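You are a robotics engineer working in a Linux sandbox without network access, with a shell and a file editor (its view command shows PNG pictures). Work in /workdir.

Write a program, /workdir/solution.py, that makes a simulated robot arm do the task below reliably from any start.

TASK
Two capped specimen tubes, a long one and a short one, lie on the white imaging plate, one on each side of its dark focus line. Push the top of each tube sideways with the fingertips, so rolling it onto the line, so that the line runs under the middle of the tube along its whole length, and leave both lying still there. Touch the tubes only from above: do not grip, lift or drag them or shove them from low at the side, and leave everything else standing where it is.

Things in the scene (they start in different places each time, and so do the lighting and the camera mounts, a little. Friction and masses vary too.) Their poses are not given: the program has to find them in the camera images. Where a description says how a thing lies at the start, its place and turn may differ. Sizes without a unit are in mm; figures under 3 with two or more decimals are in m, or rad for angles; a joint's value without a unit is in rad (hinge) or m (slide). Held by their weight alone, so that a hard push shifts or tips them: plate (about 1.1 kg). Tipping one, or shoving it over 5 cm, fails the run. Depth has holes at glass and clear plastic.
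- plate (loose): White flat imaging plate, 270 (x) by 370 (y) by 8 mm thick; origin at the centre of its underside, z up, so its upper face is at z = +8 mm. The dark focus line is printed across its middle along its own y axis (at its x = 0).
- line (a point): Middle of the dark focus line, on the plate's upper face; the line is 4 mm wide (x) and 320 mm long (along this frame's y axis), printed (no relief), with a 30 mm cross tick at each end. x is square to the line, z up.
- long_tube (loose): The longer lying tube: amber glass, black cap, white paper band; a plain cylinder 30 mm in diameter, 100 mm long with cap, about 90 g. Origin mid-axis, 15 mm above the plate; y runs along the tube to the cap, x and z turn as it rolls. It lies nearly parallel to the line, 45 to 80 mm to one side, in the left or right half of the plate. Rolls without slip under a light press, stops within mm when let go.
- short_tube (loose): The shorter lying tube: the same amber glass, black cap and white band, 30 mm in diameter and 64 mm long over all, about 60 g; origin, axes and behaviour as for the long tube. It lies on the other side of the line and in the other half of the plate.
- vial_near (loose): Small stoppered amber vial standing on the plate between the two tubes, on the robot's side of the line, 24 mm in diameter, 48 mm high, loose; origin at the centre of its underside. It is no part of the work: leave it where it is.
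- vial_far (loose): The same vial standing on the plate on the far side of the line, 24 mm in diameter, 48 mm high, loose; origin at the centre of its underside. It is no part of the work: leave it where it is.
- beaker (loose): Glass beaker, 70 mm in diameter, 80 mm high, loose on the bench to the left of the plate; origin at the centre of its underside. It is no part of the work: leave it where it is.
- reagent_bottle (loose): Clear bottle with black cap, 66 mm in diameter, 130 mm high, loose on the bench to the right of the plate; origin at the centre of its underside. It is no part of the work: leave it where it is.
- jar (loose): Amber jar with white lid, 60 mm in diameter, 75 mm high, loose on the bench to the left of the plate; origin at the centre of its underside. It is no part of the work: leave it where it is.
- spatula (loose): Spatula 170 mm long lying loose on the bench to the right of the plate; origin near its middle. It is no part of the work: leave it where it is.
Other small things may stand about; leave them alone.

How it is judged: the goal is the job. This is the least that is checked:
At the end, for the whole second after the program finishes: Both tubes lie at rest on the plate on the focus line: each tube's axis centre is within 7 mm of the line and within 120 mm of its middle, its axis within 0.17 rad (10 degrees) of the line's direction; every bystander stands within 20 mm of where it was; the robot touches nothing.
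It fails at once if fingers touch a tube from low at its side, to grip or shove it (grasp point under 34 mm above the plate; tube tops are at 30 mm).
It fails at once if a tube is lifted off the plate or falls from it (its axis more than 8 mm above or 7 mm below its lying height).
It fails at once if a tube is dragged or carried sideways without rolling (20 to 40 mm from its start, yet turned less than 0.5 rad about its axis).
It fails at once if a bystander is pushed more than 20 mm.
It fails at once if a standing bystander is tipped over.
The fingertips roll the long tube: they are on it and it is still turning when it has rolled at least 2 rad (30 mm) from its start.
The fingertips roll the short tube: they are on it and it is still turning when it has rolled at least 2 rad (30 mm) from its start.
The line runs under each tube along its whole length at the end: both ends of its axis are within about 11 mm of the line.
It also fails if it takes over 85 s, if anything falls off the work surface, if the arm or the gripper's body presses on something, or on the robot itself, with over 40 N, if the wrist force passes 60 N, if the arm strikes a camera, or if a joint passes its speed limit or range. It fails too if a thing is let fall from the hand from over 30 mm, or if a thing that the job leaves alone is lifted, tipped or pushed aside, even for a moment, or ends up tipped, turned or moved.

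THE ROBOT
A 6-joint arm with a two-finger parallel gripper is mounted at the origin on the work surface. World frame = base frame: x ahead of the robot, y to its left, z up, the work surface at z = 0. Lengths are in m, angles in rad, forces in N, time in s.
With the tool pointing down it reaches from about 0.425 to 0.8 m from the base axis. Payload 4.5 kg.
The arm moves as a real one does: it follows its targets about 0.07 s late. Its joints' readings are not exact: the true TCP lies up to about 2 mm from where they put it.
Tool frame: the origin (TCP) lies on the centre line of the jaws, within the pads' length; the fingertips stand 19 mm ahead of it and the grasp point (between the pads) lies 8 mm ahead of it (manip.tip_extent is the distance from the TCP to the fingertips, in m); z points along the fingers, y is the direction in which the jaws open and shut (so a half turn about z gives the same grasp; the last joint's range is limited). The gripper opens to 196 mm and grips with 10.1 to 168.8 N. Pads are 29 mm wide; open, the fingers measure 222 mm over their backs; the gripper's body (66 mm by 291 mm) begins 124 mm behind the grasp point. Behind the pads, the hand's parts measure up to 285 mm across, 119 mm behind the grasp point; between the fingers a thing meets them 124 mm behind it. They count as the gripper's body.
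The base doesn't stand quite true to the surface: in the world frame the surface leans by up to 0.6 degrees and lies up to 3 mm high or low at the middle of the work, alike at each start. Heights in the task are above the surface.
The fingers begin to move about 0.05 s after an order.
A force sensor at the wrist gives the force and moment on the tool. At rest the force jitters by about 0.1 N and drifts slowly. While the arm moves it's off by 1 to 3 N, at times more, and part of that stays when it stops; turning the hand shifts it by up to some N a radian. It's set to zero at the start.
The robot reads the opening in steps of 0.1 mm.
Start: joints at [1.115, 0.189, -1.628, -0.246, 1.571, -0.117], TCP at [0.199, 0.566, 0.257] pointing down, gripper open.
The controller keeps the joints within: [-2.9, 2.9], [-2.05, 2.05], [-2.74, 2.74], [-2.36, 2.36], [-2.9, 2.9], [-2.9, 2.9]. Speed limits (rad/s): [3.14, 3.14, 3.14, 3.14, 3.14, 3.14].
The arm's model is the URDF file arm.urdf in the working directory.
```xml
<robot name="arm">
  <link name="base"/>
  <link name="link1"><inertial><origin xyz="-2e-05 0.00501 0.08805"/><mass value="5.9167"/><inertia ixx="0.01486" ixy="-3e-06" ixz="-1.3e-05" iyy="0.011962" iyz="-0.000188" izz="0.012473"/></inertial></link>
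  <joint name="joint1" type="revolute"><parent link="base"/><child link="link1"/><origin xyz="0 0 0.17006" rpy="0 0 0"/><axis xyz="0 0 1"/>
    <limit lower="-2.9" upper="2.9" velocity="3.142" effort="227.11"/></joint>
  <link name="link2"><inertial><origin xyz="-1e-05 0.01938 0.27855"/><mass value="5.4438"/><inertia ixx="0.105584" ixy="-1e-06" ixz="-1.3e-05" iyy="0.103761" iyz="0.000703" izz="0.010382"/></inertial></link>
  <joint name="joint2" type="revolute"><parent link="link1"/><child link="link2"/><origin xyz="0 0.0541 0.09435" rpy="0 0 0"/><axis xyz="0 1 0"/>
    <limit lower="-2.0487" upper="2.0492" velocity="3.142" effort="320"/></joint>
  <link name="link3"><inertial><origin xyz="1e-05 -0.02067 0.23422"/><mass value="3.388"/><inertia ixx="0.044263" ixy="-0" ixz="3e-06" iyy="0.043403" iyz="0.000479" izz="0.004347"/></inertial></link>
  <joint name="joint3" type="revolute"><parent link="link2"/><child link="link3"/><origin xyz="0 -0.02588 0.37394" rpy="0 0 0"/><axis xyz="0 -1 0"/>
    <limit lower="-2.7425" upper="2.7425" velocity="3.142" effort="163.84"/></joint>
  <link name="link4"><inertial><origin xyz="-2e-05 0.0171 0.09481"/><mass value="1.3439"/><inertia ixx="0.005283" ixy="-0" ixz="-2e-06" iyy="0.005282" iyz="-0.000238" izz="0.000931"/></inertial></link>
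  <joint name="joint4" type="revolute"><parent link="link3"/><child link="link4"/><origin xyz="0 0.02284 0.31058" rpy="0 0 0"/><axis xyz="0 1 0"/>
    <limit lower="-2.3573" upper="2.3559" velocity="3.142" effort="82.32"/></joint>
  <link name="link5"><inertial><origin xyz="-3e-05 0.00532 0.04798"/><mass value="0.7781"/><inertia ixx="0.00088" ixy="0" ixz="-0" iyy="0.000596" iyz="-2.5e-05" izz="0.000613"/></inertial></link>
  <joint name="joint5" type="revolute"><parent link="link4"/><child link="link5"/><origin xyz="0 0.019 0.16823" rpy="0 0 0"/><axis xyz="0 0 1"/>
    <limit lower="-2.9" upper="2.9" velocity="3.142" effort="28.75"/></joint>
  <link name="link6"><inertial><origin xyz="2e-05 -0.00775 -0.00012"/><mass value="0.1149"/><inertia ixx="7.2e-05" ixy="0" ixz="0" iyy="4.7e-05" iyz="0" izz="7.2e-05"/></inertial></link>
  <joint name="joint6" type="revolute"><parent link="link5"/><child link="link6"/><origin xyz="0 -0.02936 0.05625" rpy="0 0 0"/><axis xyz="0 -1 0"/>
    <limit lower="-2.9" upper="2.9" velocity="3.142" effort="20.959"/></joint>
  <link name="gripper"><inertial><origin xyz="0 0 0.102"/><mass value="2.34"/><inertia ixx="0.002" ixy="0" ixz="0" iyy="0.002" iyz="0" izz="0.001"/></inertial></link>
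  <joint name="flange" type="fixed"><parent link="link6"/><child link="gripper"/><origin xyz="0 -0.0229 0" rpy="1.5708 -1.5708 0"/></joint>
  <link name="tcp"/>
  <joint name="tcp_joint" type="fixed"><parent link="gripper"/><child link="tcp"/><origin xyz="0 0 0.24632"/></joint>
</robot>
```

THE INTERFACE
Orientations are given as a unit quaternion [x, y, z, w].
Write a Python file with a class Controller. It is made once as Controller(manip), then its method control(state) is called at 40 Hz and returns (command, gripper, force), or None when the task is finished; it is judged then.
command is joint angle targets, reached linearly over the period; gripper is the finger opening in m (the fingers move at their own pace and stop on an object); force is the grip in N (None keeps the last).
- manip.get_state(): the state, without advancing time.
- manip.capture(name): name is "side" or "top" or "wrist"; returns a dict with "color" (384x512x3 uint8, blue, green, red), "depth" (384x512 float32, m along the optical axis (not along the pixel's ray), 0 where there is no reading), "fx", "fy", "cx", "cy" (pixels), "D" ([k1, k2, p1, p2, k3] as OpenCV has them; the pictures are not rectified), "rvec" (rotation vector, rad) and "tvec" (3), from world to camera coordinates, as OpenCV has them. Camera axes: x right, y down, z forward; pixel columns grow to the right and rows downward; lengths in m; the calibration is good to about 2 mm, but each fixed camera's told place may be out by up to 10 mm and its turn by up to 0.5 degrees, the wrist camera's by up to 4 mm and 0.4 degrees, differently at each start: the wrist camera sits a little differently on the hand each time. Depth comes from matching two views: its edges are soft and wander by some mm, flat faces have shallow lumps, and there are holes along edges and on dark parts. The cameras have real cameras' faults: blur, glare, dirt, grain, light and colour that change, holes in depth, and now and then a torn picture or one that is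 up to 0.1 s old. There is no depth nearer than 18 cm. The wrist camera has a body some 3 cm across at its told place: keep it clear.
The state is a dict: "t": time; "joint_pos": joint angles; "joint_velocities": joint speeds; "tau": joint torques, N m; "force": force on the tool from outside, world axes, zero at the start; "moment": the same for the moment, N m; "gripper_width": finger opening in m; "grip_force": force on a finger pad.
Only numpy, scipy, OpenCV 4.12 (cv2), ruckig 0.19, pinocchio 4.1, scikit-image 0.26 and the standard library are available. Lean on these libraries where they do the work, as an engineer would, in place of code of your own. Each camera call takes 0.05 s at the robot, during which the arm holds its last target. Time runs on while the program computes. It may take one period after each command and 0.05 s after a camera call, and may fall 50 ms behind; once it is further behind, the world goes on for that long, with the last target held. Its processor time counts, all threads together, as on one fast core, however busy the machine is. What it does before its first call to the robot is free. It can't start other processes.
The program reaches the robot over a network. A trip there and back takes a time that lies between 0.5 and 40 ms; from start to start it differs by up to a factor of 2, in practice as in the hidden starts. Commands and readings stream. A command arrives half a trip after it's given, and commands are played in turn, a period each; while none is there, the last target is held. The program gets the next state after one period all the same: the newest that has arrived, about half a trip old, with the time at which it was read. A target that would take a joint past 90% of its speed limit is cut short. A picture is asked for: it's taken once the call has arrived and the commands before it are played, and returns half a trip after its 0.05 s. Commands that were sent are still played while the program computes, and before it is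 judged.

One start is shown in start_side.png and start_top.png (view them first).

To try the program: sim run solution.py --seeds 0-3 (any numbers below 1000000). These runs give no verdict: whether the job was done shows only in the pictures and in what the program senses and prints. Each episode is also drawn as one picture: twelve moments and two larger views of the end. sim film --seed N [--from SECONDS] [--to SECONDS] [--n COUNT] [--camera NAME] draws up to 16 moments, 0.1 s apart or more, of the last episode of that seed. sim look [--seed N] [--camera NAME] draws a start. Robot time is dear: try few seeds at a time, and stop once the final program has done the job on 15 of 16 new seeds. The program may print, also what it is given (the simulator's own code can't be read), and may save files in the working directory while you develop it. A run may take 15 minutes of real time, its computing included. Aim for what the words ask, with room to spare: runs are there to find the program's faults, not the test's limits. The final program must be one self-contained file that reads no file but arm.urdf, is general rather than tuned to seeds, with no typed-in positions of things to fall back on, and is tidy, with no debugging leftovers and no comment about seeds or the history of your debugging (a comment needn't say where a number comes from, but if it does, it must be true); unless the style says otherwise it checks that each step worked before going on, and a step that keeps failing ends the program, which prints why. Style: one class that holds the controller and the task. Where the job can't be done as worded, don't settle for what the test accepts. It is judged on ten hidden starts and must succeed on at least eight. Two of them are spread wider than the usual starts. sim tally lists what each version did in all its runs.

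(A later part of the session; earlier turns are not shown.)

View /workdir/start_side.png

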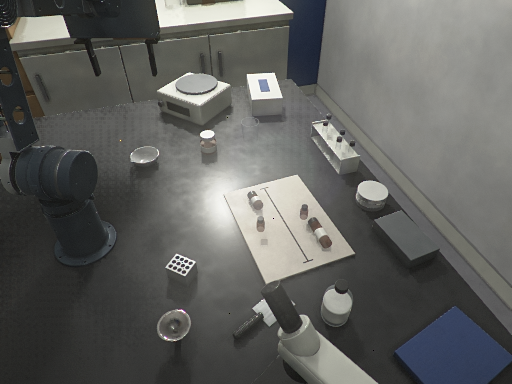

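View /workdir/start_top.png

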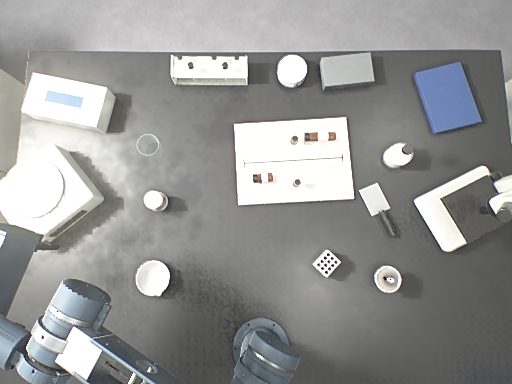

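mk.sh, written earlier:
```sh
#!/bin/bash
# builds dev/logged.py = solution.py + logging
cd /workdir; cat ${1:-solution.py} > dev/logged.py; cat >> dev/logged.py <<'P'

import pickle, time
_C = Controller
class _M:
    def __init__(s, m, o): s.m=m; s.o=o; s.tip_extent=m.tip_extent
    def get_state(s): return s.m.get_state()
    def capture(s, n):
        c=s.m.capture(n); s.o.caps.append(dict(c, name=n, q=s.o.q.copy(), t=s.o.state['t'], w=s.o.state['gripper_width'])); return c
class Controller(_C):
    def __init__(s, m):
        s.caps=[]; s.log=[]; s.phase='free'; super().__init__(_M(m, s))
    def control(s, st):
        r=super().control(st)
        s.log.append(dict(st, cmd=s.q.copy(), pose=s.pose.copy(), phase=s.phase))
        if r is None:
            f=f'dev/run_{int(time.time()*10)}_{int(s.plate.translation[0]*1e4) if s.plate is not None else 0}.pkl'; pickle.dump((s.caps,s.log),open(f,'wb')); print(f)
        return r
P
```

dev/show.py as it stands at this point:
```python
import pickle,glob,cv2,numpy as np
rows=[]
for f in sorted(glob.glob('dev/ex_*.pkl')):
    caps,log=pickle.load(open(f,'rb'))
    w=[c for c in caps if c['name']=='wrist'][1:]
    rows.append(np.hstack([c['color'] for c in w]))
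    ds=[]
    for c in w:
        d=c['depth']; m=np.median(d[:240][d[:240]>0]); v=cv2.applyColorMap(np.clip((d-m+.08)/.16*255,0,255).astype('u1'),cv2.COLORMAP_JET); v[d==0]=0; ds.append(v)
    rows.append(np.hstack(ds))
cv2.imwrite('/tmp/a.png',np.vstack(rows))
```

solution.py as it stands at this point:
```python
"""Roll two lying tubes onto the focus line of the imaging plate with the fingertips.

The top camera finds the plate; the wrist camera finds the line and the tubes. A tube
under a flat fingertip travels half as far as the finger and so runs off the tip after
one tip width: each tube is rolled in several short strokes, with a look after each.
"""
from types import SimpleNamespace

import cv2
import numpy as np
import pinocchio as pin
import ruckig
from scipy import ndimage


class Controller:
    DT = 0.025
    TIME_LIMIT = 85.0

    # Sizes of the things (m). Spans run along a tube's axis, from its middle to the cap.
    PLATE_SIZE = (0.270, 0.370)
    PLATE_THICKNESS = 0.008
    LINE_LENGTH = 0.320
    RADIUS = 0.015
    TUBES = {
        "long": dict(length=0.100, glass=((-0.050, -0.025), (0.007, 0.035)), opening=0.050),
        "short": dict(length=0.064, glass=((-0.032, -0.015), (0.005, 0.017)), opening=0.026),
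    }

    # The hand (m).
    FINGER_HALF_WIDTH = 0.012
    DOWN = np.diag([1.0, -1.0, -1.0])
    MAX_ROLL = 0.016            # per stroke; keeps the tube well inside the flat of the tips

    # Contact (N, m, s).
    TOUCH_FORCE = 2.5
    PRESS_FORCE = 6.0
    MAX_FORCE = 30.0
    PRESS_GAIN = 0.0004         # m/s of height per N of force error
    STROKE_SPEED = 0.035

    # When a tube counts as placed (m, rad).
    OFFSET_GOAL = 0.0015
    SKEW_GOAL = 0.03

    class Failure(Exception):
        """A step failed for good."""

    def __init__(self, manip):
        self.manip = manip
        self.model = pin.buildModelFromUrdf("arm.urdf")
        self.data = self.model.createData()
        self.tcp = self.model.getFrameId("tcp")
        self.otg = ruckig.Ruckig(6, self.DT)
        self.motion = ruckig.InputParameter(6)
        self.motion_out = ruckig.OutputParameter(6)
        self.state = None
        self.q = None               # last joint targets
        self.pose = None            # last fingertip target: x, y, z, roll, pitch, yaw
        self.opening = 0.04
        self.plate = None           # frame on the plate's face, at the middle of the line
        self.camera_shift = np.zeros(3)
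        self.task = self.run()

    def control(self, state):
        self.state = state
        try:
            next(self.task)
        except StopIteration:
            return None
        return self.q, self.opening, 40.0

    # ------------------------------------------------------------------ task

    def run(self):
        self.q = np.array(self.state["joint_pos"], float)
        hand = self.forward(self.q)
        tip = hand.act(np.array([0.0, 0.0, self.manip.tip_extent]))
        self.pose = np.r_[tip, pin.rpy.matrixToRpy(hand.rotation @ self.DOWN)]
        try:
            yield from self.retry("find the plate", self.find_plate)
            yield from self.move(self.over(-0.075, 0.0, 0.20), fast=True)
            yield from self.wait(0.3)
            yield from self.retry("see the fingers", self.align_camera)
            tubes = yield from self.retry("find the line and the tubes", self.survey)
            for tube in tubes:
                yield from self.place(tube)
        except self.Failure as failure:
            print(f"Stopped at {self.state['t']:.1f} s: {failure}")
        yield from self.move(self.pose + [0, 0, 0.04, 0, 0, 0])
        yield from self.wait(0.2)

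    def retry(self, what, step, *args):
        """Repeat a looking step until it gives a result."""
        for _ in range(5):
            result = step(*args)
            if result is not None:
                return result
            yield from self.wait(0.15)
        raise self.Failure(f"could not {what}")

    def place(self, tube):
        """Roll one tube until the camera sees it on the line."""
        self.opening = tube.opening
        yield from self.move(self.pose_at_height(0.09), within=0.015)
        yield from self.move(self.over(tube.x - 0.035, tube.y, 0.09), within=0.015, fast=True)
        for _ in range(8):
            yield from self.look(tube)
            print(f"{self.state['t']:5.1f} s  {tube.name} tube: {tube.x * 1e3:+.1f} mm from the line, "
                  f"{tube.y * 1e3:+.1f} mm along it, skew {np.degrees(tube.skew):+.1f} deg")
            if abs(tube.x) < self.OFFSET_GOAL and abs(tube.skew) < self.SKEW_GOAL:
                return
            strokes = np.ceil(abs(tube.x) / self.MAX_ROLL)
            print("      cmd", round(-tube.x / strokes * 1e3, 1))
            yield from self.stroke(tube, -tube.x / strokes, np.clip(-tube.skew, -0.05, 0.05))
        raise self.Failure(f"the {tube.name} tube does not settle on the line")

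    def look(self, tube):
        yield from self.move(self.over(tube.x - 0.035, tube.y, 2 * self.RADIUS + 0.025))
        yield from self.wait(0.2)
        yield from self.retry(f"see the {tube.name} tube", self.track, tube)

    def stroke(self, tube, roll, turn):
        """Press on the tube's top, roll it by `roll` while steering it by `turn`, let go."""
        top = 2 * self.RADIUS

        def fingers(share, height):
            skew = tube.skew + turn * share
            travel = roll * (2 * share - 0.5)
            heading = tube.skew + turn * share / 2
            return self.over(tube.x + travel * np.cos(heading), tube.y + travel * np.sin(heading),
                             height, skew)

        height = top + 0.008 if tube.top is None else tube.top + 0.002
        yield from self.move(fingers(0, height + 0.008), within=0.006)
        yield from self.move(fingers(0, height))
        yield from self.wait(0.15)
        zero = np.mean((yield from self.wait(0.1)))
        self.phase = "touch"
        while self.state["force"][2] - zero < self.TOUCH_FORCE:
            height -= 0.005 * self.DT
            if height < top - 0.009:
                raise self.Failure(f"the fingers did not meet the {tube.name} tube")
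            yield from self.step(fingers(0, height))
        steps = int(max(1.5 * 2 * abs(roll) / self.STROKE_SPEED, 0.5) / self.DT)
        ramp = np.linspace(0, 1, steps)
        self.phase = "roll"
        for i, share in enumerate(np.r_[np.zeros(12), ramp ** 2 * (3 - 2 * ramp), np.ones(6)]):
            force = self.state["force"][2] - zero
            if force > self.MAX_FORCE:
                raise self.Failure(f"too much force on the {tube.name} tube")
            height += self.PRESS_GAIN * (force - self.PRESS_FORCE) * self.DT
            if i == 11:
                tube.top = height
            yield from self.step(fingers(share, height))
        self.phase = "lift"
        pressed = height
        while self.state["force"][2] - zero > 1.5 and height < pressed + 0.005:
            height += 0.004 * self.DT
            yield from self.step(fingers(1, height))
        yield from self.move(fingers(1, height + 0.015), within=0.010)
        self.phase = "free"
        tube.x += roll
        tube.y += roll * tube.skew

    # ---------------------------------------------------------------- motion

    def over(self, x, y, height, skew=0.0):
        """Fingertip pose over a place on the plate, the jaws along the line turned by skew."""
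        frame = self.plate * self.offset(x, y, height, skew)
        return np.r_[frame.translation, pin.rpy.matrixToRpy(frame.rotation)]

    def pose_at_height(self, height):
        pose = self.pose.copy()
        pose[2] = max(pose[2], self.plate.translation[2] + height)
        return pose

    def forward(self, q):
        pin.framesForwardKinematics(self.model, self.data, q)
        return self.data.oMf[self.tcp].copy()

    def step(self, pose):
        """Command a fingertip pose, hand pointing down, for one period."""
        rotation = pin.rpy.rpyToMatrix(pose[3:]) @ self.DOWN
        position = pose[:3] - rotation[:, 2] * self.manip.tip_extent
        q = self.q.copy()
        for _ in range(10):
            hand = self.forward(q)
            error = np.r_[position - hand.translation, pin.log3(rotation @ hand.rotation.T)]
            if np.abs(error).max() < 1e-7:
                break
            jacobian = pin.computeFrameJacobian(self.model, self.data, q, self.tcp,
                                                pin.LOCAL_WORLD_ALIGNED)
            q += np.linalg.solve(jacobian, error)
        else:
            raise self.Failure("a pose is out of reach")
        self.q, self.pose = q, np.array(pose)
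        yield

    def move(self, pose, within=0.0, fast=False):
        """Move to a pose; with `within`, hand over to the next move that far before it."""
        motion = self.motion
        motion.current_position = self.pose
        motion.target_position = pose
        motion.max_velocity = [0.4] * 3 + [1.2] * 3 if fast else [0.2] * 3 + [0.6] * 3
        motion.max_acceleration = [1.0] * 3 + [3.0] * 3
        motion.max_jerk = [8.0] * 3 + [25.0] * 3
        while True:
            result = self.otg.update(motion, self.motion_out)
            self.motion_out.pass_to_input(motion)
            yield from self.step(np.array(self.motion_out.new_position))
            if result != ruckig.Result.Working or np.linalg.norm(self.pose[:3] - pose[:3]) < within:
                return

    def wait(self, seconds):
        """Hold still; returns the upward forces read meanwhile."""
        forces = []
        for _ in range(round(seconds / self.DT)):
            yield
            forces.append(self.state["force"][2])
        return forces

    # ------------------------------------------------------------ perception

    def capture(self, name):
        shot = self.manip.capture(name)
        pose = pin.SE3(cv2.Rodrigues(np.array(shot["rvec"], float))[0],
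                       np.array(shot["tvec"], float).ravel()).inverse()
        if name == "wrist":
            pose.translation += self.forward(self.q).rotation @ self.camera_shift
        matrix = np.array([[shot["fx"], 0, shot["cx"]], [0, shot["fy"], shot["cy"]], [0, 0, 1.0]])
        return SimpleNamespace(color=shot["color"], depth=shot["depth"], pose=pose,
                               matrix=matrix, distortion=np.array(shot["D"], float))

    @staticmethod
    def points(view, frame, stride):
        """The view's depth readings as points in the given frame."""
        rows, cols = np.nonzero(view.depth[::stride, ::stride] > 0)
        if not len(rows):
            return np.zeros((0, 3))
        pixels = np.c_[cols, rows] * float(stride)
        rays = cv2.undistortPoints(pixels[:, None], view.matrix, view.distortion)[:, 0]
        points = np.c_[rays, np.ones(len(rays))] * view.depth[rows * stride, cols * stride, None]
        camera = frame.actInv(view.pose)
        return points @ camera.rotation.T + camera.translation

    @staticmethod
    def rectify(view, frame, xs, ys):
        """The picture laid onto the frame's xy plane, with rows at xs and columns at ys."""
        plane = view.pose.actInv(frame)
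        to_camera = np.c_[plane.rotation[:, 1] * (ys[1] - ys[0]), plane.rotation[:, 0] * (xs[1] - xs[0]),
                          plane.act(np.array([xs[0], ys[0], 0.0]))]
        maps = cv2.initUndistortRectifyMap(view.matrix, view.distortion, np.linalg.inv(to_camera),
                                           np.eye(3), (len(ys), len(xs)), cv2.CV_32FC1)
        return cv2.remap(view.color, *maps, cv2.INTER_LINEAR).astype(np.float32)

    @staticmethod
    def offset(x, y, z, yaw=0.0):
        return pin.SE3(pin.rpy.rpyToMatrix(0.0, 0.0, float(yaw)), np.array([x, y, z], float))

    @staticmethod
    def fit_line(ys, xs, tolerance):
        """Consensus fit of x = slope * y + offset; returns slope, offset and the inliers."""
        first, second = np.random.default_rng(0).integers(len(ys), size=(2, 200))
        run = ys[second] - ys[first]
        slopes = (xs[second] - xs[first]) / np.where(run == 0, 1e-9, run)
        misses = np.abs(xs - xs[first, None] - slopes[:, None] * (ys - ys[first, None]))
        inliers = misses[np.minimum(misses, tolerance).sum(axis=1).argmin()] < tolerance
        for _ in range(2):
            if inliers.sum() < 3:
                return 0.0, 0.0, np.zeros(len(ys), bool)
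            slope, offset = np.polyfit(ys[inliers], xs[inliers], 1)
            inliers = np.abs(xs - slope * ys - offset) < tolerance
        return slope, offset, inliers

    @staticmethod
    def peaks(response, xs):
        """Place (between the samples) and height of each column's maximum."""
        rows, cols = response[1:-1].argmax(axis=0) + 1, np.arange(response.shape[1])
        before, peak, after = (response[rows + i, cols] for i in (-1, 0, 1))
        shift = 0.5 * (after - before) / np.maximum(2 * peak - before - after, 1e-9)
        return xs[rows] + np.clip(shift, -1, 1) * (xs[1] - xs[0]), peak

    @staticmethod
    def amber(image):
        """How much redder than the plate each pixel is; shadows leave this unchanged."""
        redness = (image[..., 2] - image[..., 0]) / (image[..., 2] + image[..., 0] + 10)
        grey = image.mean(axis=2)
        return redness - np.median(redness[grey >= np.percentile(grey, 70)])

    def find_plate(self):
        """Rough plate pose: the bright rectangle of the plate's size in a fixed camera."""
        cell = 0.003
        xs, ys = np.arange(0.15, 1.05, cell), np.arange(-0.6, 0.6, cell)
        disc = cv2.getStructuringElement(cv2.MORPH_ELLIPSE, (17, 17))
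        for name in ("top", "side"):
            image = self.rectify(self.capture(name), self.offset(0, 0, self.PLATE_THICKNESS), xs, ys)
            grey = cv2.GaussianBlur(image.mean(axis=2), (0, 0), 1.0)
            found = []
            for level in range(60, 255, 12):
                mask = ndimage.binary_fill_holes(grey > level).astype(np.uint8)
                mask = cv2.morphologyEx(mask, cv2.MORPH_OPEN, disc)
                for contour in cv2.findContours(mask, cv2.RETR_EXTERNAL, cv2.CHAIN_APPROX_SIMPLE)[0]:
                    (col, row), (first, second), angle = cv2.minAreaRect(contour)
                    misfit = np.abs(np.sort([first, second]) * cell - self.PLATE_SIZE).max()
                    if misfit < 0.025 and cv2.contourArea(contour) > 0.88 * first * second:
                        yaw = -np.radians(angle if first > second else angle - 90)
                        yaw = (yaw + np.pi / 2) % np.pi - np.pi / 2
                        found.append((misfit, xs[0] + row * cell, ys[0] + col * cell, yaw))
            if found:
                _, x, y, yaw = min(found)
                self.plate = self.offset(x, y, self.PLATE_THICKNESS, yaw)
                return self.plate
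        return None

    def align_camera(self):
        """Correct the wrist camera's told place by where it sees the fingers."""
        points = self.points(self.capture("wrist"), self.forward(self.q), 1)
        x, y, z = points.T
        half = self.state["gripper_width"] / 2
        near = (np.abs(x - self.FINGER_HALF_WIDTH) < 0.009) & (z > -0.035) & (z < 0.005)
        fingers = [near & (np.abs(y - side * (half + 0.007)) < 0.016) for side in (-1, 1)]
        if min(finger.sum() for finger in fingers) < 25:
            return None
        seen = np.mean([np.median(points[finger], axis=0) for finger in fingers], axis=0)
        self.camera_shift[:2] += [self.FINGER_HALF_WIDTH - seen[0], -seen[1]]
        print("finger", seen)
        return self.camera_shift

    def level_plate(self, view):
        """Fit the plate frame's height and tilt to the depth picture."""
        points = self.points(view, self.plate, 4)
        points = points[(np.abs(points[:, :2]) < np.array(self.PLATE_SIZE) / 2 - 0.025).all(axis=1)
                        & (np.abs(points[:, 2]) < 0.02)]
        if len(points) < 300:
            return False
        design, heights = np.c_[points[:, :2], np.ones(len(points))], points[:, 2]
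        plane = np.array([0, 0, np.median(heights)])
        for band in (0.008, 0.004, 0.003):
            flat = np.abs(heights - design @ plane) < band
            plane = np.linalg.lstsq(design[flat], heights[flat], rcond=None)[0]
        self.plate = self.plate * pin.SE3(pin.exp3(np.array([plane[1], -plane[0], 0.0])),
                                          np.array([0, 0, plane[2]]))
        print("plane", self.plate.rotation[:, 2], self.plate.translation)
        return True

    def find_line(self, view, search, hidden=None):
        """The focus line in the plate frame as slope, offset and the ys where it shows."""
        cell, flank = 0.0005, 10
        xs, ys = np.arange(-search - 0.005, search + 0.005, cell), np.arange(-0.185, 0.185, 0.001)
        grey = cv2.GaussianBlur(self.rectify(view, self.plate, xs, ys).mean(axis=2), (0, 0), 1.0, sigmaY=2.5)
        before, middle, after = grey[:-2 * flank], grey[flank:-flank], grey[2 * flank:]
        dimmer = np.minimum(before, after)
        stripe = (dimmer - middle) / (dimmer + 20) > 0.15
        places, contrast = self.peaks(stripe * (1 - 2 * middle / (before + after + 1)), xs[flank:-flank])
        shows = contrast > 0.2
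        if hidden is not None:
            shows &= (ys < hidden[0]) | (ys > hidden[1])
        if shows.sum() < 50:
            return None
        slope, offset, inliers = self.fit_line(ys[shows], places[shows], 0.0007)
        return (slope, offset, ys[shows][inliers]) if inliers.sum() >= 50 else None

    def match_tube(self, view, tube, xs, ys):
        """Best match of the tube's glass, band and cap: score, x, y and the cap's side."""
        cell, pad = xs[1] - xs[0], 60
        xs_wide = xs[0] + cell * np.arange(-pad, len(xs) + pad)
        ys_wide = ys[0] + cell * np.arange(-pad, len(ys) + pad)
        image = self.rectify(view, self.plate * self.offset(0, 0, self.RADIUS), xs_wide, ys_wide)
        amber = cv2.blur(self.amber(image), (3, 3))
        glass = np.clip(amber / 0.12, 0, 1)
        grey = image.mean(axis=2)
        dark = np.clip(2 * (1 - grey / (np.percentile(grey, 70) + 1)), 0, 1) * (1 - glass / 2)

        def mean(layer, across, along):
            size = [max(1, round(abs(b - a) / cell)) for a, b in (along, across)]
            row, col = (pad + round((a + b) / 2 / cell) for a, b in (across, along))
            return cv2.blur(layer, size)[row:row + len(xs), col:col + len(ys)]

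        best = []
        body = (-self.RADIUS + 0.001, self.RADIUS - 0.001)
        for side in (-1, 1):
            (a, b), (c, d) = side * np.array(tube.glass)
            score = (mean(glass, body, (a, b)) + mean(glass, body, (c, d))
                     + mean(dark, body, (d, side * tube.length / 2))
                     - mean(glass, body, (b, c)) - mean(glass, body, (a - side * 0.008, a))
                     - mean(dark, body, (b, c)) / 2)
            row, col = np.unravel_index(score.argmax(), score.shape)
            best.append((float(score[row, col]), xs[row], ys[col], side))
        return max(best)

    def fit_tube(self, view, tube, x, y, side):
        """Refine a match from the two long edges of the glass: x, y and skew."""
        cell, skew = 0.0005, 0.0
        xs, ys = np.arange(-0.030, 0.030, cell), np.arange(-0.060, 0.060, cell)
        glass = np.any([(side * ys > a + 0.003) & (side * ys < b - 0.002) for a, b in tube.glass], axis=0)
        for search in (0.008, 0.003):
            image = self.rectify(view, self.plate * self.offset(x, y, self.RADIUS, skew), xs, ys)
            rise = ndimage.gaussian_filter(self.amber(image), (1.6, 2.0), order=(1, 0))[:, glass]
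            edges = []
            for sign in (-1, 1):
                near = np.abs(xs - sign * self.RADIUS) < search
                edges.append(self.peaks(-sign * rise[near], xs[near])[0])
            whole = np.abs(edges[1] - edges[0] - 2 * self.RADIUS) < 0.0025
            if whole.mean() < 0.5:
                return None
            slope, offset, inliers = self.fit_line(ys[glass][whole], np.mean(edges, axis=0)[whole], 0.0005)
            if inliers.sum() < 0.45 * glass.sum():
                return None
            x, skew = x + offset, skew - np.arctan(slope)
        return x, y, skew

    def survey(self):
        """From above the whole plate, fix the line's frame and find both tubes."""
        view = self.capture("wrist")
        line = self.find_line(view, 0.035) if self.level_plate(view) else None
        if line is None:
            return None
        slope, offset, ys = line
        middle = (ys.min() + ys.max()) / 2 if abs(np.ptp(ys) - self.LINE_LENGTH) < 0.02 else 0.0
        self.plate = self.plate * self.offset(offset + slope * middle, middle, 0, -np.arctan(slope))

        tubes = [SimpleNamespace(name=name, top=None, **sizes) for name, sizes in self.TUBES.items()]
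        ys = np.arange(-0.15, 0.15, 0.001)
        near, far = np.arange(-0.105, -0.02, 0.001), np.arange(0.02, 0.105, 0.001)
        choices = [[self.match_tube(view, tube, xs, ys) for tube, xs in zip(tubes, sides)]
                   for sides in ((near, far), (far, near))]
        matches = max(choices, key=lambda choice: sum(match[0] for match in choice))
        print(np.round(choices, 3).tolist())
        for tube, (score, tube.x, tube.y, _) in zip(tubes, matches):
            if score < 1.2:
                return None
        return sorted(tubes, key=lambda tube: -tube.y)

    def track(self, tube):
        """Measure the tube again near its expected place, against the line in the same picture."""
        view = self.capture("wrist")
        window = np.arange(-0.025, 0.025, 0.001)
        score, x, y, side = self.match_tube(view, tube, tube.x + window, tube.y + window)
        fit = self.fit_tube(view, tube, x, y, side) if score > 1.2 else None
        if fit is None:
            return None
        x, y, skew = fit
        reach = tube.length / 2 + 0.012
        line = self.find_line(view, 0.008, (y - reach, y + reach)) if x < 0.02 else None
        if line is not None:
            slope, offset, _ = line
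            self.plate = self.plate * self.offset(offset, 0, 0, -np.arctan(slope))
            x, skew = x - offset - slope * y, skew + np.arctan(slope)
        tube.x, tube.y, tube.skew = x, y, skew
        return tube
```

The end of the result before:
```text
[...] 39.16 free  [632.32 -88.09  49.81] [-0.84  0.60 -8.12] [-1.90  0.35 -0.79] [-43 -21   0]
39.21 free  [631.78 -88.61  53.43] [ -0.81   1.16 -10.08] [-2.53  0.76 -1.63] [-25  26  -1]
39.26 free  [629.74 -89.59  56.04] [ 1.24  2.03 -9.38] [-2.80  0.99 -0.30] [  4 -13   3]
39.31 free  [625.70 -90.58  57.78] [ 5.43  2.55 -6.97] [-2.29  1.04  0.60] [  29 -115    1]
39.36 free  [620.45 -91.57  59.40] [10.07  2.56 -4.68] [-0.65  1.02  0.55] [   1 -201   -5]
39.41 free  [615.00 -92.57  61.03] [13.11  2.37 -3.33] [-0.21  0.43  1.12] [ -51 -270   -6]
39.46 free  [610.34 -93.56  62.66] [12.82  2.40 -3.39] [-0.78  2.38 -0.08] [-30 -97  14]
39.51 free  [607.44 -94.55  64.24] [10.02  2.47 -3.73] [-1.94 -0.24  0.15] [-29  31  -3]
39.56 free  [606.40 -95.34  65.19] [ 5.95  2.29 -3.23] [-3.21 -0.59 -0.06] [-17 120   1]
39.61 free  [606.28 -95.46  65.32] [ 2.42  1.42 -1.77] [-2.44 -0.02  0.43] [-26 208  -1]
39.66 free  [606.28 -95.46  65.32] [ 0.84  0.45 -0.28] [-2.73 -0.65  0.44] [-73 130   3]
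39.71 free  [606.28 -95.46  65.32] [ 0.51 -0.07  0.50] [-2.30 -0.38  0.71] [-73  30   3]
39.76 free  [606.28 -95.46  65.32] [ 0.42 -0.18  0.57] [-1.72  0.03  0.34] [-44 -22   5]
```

```bash
cd /workdir; for s in $(seq 7 36); do sim look --seed $s --camera top >/dev/null; done; python3 -c "
import cv2,numpy as np
a=[cv2.imread(f'pics/look_{i}.png') for i in range(1,60)]; a=[x for x in a if x is not None][7:37]; print(len(a))
a=[cv2.putText(x[40:384,110:440].copy(),str(i+7),(5,20),0,.7,(0,255,255),2) for i,x in enumerate(a)]
cv2.imwrite('/tmp/a.png',np.vstack([np.hstack(a[i:i+6]) for i in range(0,30,6)]))"
```

View /tmp/a.png

```text
30
[ WARN:0@0.320] global loadsave.cpp:275 findDecoder imread_('pics/look_38.png'): can't open/read file: check file path/integrity
[ WARN:0@0.320] global loadsave.cpp:275 findDecoder imread_('pics/look_39.png'): can't open/read file: check file path/integrity
[ WARN:0@0.320] global loadsave.cpp:275 findDecoder imread_('pics/look_40.png'): can't open/read file: check file path/integrity
[ WARN:0@0.320] global loadsave.cpp:275 findDecoder imread_('pics/look_41.png'): can't open/read file: check file path/integrity
[ WARN:0@0.320] global loadsave.cpp:275 findDecoder imread_('pics/look_42.png'): can't open/read file: check file path/integrity
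[ WARN:0@0.320] global loadsave.cpp:275 findDecoder imread_('pics/look_43.png'): can't open/read file: check file path/integrity
[ WARN:0@0.320] global loadsave.cpp:275 findDecoder imread_('pics/look_44.png'): can't open/read file: check file path/integrity
[ WARN:0@0.320] global loadsave.cpp:275 findDecoder imread_('pics/look_45.png'): can't open/read file: check file path/integrity
[ WARN:0@0.320] global loadsave.cpp:275 findDecoder imread_('pics/look_46.png'): can't open/read file: check file path/integrity
[ WARN:0@0.320] global loadsave.cpp:275 findDecoder imread_('pics/look_47.png'): can't open/read file: check file path/integrity
[ WARN:0@0.320] global loadsave.cpp:275 findDecoder imread_('pics/look_48.png'): can't open/read file: check file path/integrity
[ WARN:0@0.320] global loadsave.cpp:275 findDecoder imread_('pics/look_49.png'): can't open/read file: check file path/integrity
[ WARN:0@0.320] global loadsave.cpp:275 findDecoder imread_('pics/look_50.png'): can't open/read file: check file path/integrity
[ WARN:0@0.320] global loadsave.cpp:275 findDecoder imread_('pics/look_51.png'): can't open/read file: check file path/integrity
[ WARN:0@0.320] global loadsave.cpp:275 findDecoder imread_('pics/look_52.png'): can't open/read file: check file path/integrity
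[ WARN:0@0.320] global loadsave.cpp:275 findDecoder imread_('pics/look_53.png'): can't open/read file: check file path/integrity
[ WARN:0@0.320] global loadsave.cpp:275 findDecoder imread_('pics/look_54.png'): can't open/read file: check file path/integrity
[ WARN:0@0.320] global loadsave.cpp:275 findDecoder imread_('pics/look_55.png'): can't open/read file: check file path/integrity
[ WARN:0@0.320] global loadsave.cpp:275 findDecoder imread_('pics/look_56.png'): can't open/read file: check file path/integrity
[ WARN:0@0.320] global loadsave.cpp:275 findDecoder imread_('pics/look_57.png'): can't open/read file: check file path/integrity
[ WARN:0@0.320] global loadsave.cpp:275 findDecoder imread_('pics/look_58.png'): can't open/read file: check file path/integrity
[ WARN:0@0.320] global loadsave.cpp:275 findDecoder imread_('pics/look_59.png'): can't open/read file: check file path/integrity
```

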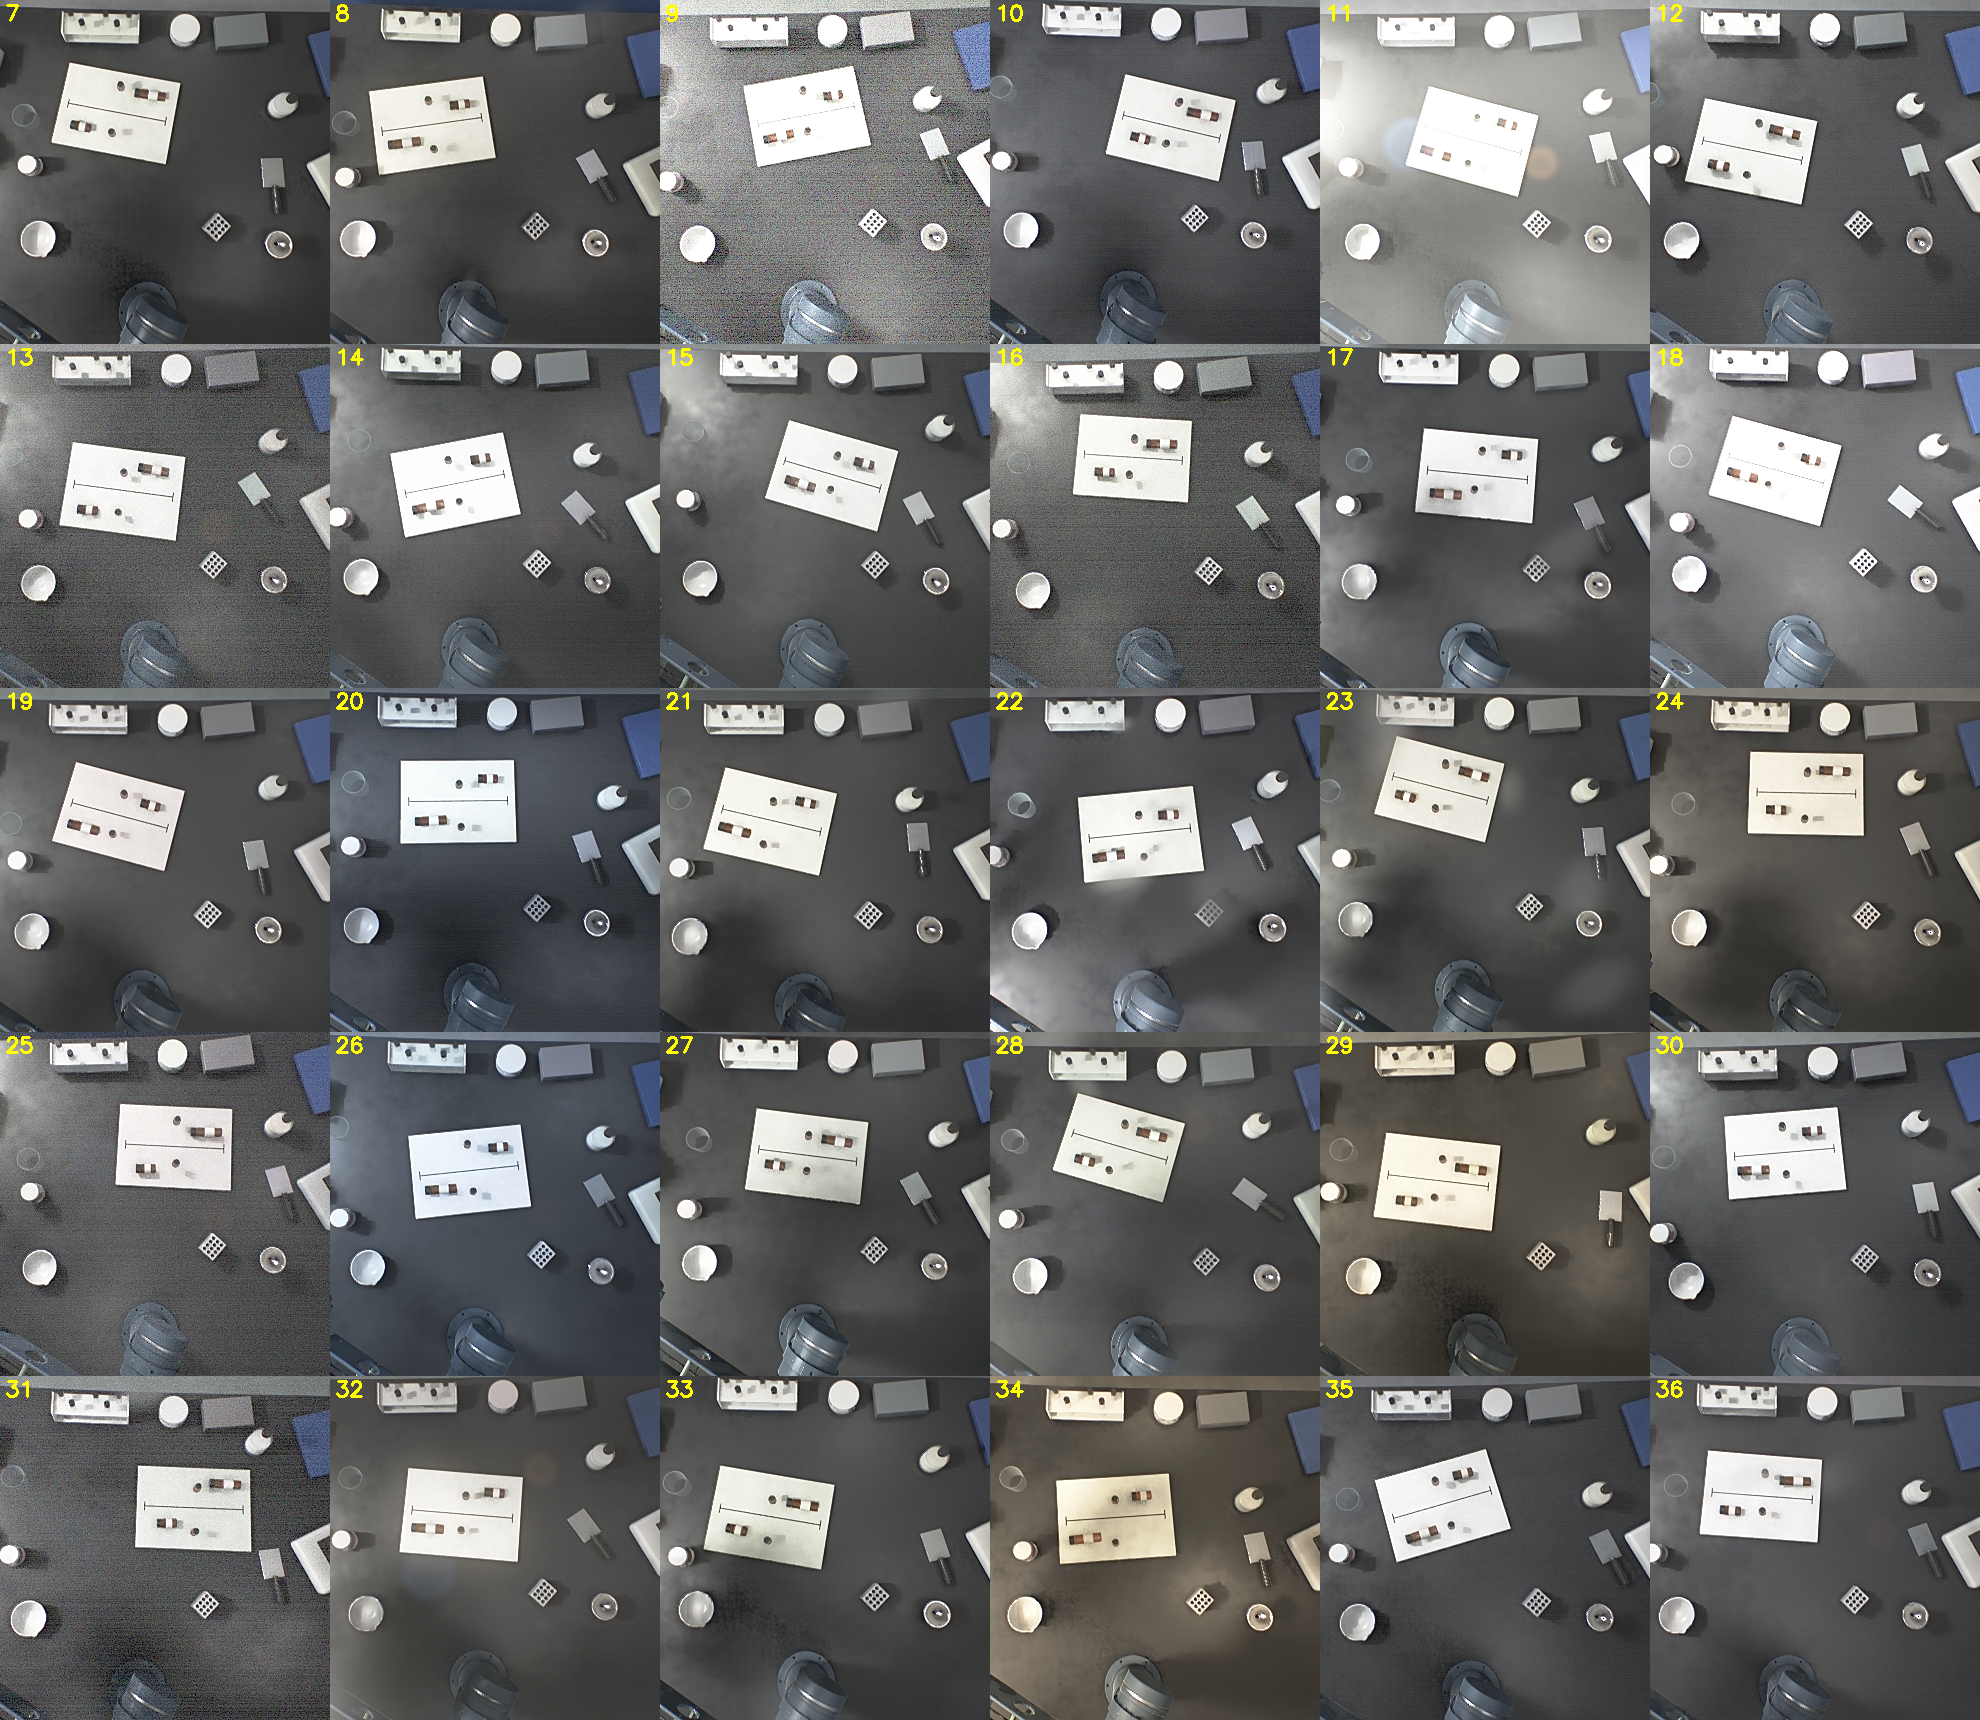

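```bash
cd /workdir; python3 - <<'E'
s=open('solution.py').read()
a=s.index("    # The hand (m)."); b=s.index("    class Failure")
s=s[:a]+'''    # The hand and the arm (m, rad).
    DOWN = np.diag([1.0, -1.0, -1.0])
    FINGER_HALF_WIDTH = 0.012
    NEAR_REACH = 0.425
    CLEAR_HEIGHT = 0.09         # fingertips above the plate when crossing the vials

    # Strokes (m, rad, s, N).
    MAX_ROLL = 0.016            # keeps the tube well inside the flat of the tips
    MAX_TURN = 0.06
    STROKE_SPEED = 0.035
    STROKE_TIME = 8.0           # allowance for one stroke, its look and the final lift
    TOUCH_FORCE = 2.5
    PRESS_FORCE = 6.0
    LOOSE_FORCE = 1.5
    MAX_FORCE = 25.0
    PRESS_GAIN = 0.0005         # m/s of height per N of force error

    # Offset from the line and skew (m, rad): aimed for, and accepted in the end.
    AIM = (0.0015, 0.03)
    ACCEPT = (0.0035, 0.06)
    MIN_MATCH = 1.5             # of at most 3

'''+s[b:]
a=s.index("    def run(self):"); b=s.index("    # ---------------------------------------------------------------- motion")
s=s[:a]+'''    def run(self):
        self.q = np.array(self.state["joint_pos"], float)
        hand = self.forward(self.q)
        tip = hand.act(np.array([0.0, 0.0, self.manip.tip_extent]))
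        self.pose = np.r_[tip, pin.rpy.matrixToRpy(hand.rotation @ self.DOWN)]
        try:
            yield from self.retry("find the plate", self.find_plate)
            yield from self.overlook()
            yield from self.retry("see the fingers", self.align_camera)
            yield from self.retry("find the line", self.find_frame)
            tubes = yield from self.retry("find the tubes", self.find_tubes)
            astray = tubes
            while astray:
                for tube in astray:
                    yield from self.place(tube)
                yield from self.overlook()
                for tube in tubes:
                    yield from self.measure(tube)
                astray = [tube for tube in tubes if not self.within(tube, self.ACCEPT)]
            print("Both tubes lie on the line.")
        except self.Failure as failure:
            print(f"Stopped at {self.state['t']:.1f} s: {failure}")
            self.motion.current_velocity = self.motion.current_acceleration = [0.0] * 6
            yield from self.move(self.pose + [0, 0, 0.03, 0, 0, 0])
            yield from self.wait(0.2)

    def retry(self, what, step, *args):
        """Repeat a looking step until it gives a result."""
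        for _ in range(6):
            result = step(*args)
            if result is not None:
                return result
            yield from self.wait(0.1)
        raise self.Failure(f"could not {what}")

    @staticmethod
    def within(tube, limits):
        return abs(tube.x) < limits[0] and abs(tube.skew) < limits[1]

    def overlook(self):
        """Bring the wrist camera above the middle of the plate."""
        yield from self.travel(self.over(-0.075, 0.0, 0.20))
        yield from self.wait(0.35)

    def look_pose(self, tube):
        """Fingers drawn back out of the picture; near the base they go up instead."""
        back, height = 0.035, 2 * self.RADIUS + 0.025
        cramped = max(0.0, self.NEAR_REACH - np.hypot(*self.over(tube.x - back, tube.y, 0)[:2]))
        return self.over(tube.x - back + 0.25 * cramped, tube.y, height + 1.2 * cramped)

    def measure(self, tube):
        yield from self.retry(f"see the {tube.name} tube", self.track, tube)
        print(f"{self.state['t']:5.1f} s  {tube.name} tube: {tube.x * 1e3:+.1f} mm from the line, "
              f"{tube.y * 1e3:+.1f} mm along it, skew {np.degrees(tube.skew):+.1f} deg")

    def place(self, tube):
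        """Roll one tube, stroke by stroke, until the camera sees it on the line."""
        self.check_time()
        self.opening = tube.opening
        yield from self.travel(self.look_pose(tube))
        yield from self.wait(0.25)
        yield from self.measure(tube)
        trims = stalls = 0
        while not self.within(tube, self.AIM if trims < 2 else self.ACCEPT):
            self.check_time()
            start, nearly = tube.x, self.within(tube, self.ACCEPT)
            roll = -tube.x / max(1, np.ceil(abs(tube.x) / self.MAX_ROLL))
            yield from self.stroke(tube, roll, np.clip(-tube.skew, -self.MAX_TURN, self.MAX_TURN))
            yield from self.move(self.look_pose(tube))
            yield from self.wait(0.25)
            yield from self.measure(tube)
            trims += nearly
            stalls = 0 if nearly or abs(tube.x) < abs(start) - 0.3 * abs(roll) else stalls + 1
            if stalls == 3:
                raise self.Failure(f"the {tube.name} tube does not follow the strokes")

    def check_time(self):
        if self.state["t"] > self.TIME_LIMIT - self.STROKE_TIME:
            raise self.Failure("no time is left for another stroke")

    def stroke(self, tube, roll, turn):
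        """Press on the tube's top, roll it by `roll` while steering it by `turn`, let go."""
        def fingers(share):
            # The tips go twice as far as the tube, whose top crosses their flat symmetrically.
            travel = roll * (2 * share - 0.5)
            heading = tube.skew + turn * share / 2
            return self.over(tube.x + travel * np.cos(heading), tube.y + travel * np.sin(heading),
                             height, tube.skew + turn * share)

        def press():
            force = self.state["force"][2] - zero
            if force > self.MAX_FORCE:
                raise self.Failure(f"too much force on the {tube.name} tube")
            return force

        def regulate():
            return self.PRESS_GAIN * (press() - self.PRESS_FORCE) * self.DT

        # Until the top has been felt, its height is only as good as the camera's calibration.
        height = 2 * self.RADIUS + 0.008 if tube.top is None else tube.top + 0.002
        yield from self.move(fingers(0) + [0, 0, 0.008, 0, 0, 0], handover=0.006)
        yield from self.move(fingers(0))
        yield from self.wait(0.2)
        zero = np.mean((yield from self.wait(0.1)))

        self.phase = "touch"
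        firm = 0
        while firm < 6:
            height += regulate() if press() > self.TOUCH_FORCE else -0.005 * self.DT
            if height < 2 * self.RADIUS - 0.010:
                raise self.Failure(f"the fingers did not meet the {tube.name} tube")
            yield from self.step(fingers(0))
            firm = firm + 1 if press() > 0.7 * self.PRESS_FORCE else 0
        tube.top = height

        self.phase = "roll"
        ramp = np.linspace(0, 1, round(max(3 * abs(roll) / self.STROKE_SPEED, 0.6) / self.DT))
        loose = 0
        for share in np.r_[ramp ** 2 * (3 - 2 * ramp), np.ones(6)]:
            height += regulate()
            yield from self.step(fingers(share))
            loose = loose + 1 if press() < self.LOOSE_FORCE else 0
            if loose == 8:
                print(f"The fingers lost the {tube.name} tube; looking again.")
                break

        # Unload slowly: a quick lift flicks the tube backwards.
        self.phase = "lift"
        pressed = height
        while press() > self.LOOSE_FORCE and height < pressed + 0.004:
            height += 0.004 * self.DT
            yield from self.step(fingers(share))
        yield from self.move(fingers(share) + [0, 0, 0.015, 0, 0, 0], handover=0.010)
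        self.phase = "free"
        tube.x += roll * share

'''+s[b:]
def rep(a,b):
    global s
    assert s.count(a)==1,a
    s=s.replace(a,b)
a=s.index("    def pose_at_height"); b=s.index("    def forward")
s=s[:a]+s[b:]
rep('''    def move(self, pose, within=0.0, fast=False):
        """Move to a pose; with `within`, hand over to the next move that far before it."""
''','''    def travel(self, pose):
        """Go to a distant pose, keeping above the things on the plate."""
        clear = self.plate.translation[2] + self.CLEAR_HEIGHT
        for waypoint in (self.pose.copy(), pose.copy()):
            if waypoint[2] < clear:
                waypoint[2] = clear
                yield from self.move(waypoint, handover=0.012, fast=True)
        yield from self.move(pose, fast=True)

    def move(self, pose, handover=0.0, fast=False):
        """Move to a pose, or until `handover` short of it to flow into the next move."""
''')
rep("pose[:3]) < within:","pose[:3]) < handover:")
rep('''        else:
            raise self.Failure("a pose is out of reach")
''','''        allowed = (q > self.model.lowerPositionLimit + 0.03) & (q < self.model.upperPositionLimit - 0.03)
        if np.abs(error).max() > 1e-4 or not allowed.all():
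            raise self.Failure("a pose is out of reach")
''')
rep('''        print("finger", seen)\n''','''        print("finger", seen, [f.sum() for f in fingers])\n''')
a=s.index("    def survey"); 
s=s[:a]+'''    def find_frame(self):
        """From above the whole plate, put the plate frame on the middle of the line."""
        view = self.capture("wrist")
        line = self.find_line(view, 0.035) if self.level_plate(view) else None
        if line is None:
            return None
        slope, offset, ys = line
        if np.ptp(ys) < self.LINE_LENGTH / 2:
            return None
        middle = (ys.min() + ys.max()) / 2 if abs(np.ptp(ys) - self.LINE_LENGTH) < 0.02 else 0.0
        self.plate = self.plate * self.offset(offset + slope * middle, middle, 0, -np.arctan(slope))
        return self.plate

    def find_tubes(self):
        """Both tubes, one on each side of the line, the left one first."""
        view = self.capture("wrist")
        tubes = [SimpleNamespace(name=name, top=None, **sizes) for name, sizes in self.TUBES.items()]
        ys = np.arange(-0.135, 0.135, 0.001)
        near, far = np.arange(-0.105, -0.02, 0.001), np.arange(0.02, 0.105, 0.001)
        choices = [[self.match_tube(view, tube, xs, ys) for tube, xs in zip(tubes, sides)]
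                   for sides in ((near, far), (far, near))]
        print(np.round(choices, 3).tolist())
        matches = max(choices, key=lambda choice: sum(match[0] for match in choice))
        for tube, (score, x, y, _) in zip(tubes, matches):
            if score < self.MIN_MATCH:
                return None
            tube.x, tube.y = x, y
        return sorted(tubes, key=lambda tube: -tube.y)

    def track(self, tube):
        """Measure the tube near its expected place, against the line in the same picture."""
        view = self.capture("wrist")
        window = np.arange(-0.025, 0.025, 0.001)
        score, x, y, side = self.match_tube(view, tube, tube.x + window, tube.y + window)
        fit = self.fit_tube(view, tube, x, y, side) if score > self.MIN_MATCH else None
        if fit is None:
            return None
        x, y, skew = fit
        # From a tube well beyond the line, the hand hides the line and its last fix stands.
        reach = tube.length / 2 + 0.012
        line = self.find_line(view, 0.008, (y - reach, y + reach)) if x < 0.02 else None
        if line is not None and abs(line[0]) < 0.03:
            slope, offset, _ = line
            self.plate = self.plate * self.offset(offset, 0, 0, -np.arctan(slope))
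            x, skew = x - offset - slope * y, skew + np.arctan(slope)
        tube.x, tube.y, tube.skew = x, y, skew
        return tube
'''
open('solution.py','w').write(s)
E
dev/mk.sh; sim run dev/logged.py --seeds 6,9,11,22
```

```text
seed 6: ran (18.39 s)
  peaks (forces smoothed over 0.04 s; joint_speed as a share of its limit): {'wrist_N': 8.84, 'joint_speed': 0.4}
  printed:
    finger [ 1.26957616e-02 -5.63666129e-05 -1.92206347e-02] [np.int64(328), np.int64(413)]
    plane [ 9.50806516e-04 -1.29943660e-02  9.99915118e-01] [0.45333504 0.06319034 0.01531684]
    [[[1.856, -0.045, 0.097, 1.0], [2.34, 0.069, -0.104, 1.0]], [[1.063, 0.064, -0.032, -1.0], [1.17, -0.045, 0.042, 1.0]]]
      3.8 s  long tube: -45.3 mm from the line, +95.0 mm along it, skew -1.1 deg
     10.7 s  long tube: -31.0 mm from the line, +95.0 mm along it, skew +0.1 deg
    Stopped at 16.4 s: could not see the long tube
    dev/run_17992179446_4551.pkl
seed 9: ran (39.68 s)
  peaks (forces smoothed over 0.04 s; joint_speed as a share of its limit): {'wrist_N': 11.28, 'joint_speed': 0.32}
  printed:
    finger [ 0.01333165  0.00123469 -0.01804653] [np.int64(338), np.int64(419)]
    plane [-0.00682289 -0.01013649  0.99992535] [ 0.60523215 -0.0023075   0.01298795]
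    [[[2.592, -0.055, 0.103, 1.0], [2.58, 0.046, -0.099, 1.0]], [[0.959, 0.08, 0.037, -1.0], [1.182, -0.052, 0.048, 1.0]]]
      4.2 s  long tube: -55.1 mm from the line, +100.0 mm along it, skew +2.4 deg
     10.4 s  long tube: -41.9 mm from the line, +101.0 mm along it, skew +0.1 deg
     15.0 s  long tube: -28.2 mm from the line, +101.0 mm along it, skew +0.0 deg
     19.6 s  long tube: -14.2 mm from the line, +101.0 mm along it, skew -0.1 deg
     24.2 s  long tube: -0.9 mm from the line, +101.0 mm along it, skew -0.2 deg
     26.1 s  short tube: +46.1 mm from the line, -98.0 mm along it, skew -2.4 deg
     32.2 s  short tube: +30.4 mm from the line, -97.0 mm along it, skew +0.1 deg
    Stopped at 37.6 s: could not see the short tube
    dev/run_17992179678_5935.pkl
seed 11: ran (56.41 s)
  peaks (forces smoothed over 0.04 s; joint_speed as a share of its limit): {'wrist_N': 11.48, 'joint_speed': 0.37}
  printed:
    finger [ 0.0100612   0.00078507 -0.018593  ] [np.int64(403), np.int64(354)]
    plane [ 0.00101235 -0.00574596  0.99998298] [ 0.50221696 -0.0054906   0.00752064]
    [[[2.546, -0.075, 0.103, 1.0], [2.571, 0.079, -0.095, 1.0]], [[1.057, 0.075, -0.029, -1.0], [1.261, -0.077, 0.048, 1.0]]]
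      4.1 s  long tube: -75.7 mm from the line, +101.0 mm along it, skew -2.1 deg
      9.4 s  long tube: -61.2 mm from the line, +101.0 mm along it, skew -1.1 deg
     13.9 s  long tube: -45.9 mm from the line, +100.0 mm along it, skew -0.7 deg
     18.5 s  long tube: -31.4 mm from the line, +100.0 mm along it, skew -0.7 deg
     23.1 s  long tube: -15.9 mm from the line, +100.0 mm along it, skew -0.6 deg
     27.7 s  long tube: -1.1 mm from the line, +100.0 mm along it, skew -0.1 deg
     29.7 s  short tube: +78.9 mm from the line, -94.0 mm along it, skew +0.0 deg
     34.7 s  short tube: +62.9 mm from the line, -93.0 mm along it, skew +0.1 deg
     39.0 s  short tube: +47.0 mm from the line, -93.0 mm along it, skew -0.0 deg
     43.3 s  short tube: +31.1 mm from the line, -93.0 mm along it, skew -0.1 deg
     47.5 s  short tube: +14.5 mm from the line, -94.0 mm along it, skew -0.5 deg
     51.6 s  short tube: -0.9 mm from the line, -93.0 mm along it, skew +0.2 deg
    Stopped at 54.4 s: could not see the long tube
    dev/run_17992179894_5102.pkl
seed 22: ran (38.13 s)
  peaks (forces smoothed over 0.04 s; joint_speed as a share of its limit): {'wrist_N': 11.08, 'joint_speed': 0.37}
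  printed:
    finger [ 0.01198732  0.00051877 -0.01959841] [np.int64(328), np.int64(451)]
    plane [-0.0058666  -0.01006024  0.99993219] [ 4.87080688e-01 -4.27642822e-04  1.08602735e-02]
    [[[2.64, -0.064, 0.103, 1.0], [2.56, 0.047, -0.097, 1.0]], [[1.04, 0.055, -0.044, 1.0], [1.396, -0.062, 0.048, 1.0]]]
      3.7 s  long tube: -63.8 mm from the line, +102.0 mm along it, skew +2.0 deg
      9.9 s  long tube: -48.6 mm from the line, +102.0 mm along it, skew -0.1 deg
     14.3 s  long tube: -36.5 mm from the line, +102.0 mm along it, skew -0.0 deg
     18.6 s  long tube: -25.1 mm from the line, +102.0 mm along it, skew -0.0 deg
     22.9 s  long tube: -13.0 mm from the line, +102.0 mm along it, skew +0.0 deg
     27.3 s  long tube: -0.8 mm from the line, +101.0 mm along it, skew -0.0 deg
     29.3 s  short tube: +46.5 mm from the line, -97.0 mm along it, skew -2.6 deg
    Stopped at 36.1 s: could not see the short tube
    dev/run_17992179687_4894.pkl
seed 6 drawn, picture: /workdir/pics/film_8_6.png
seed 9 drawn, picture: /workdir/pics/film_8_9.png
seed 11 drawn, picture: /workdir/pics/film_8_11.png
seed 22 drawn, picture: /workdir/pics/film_8_22.png
4 run
```

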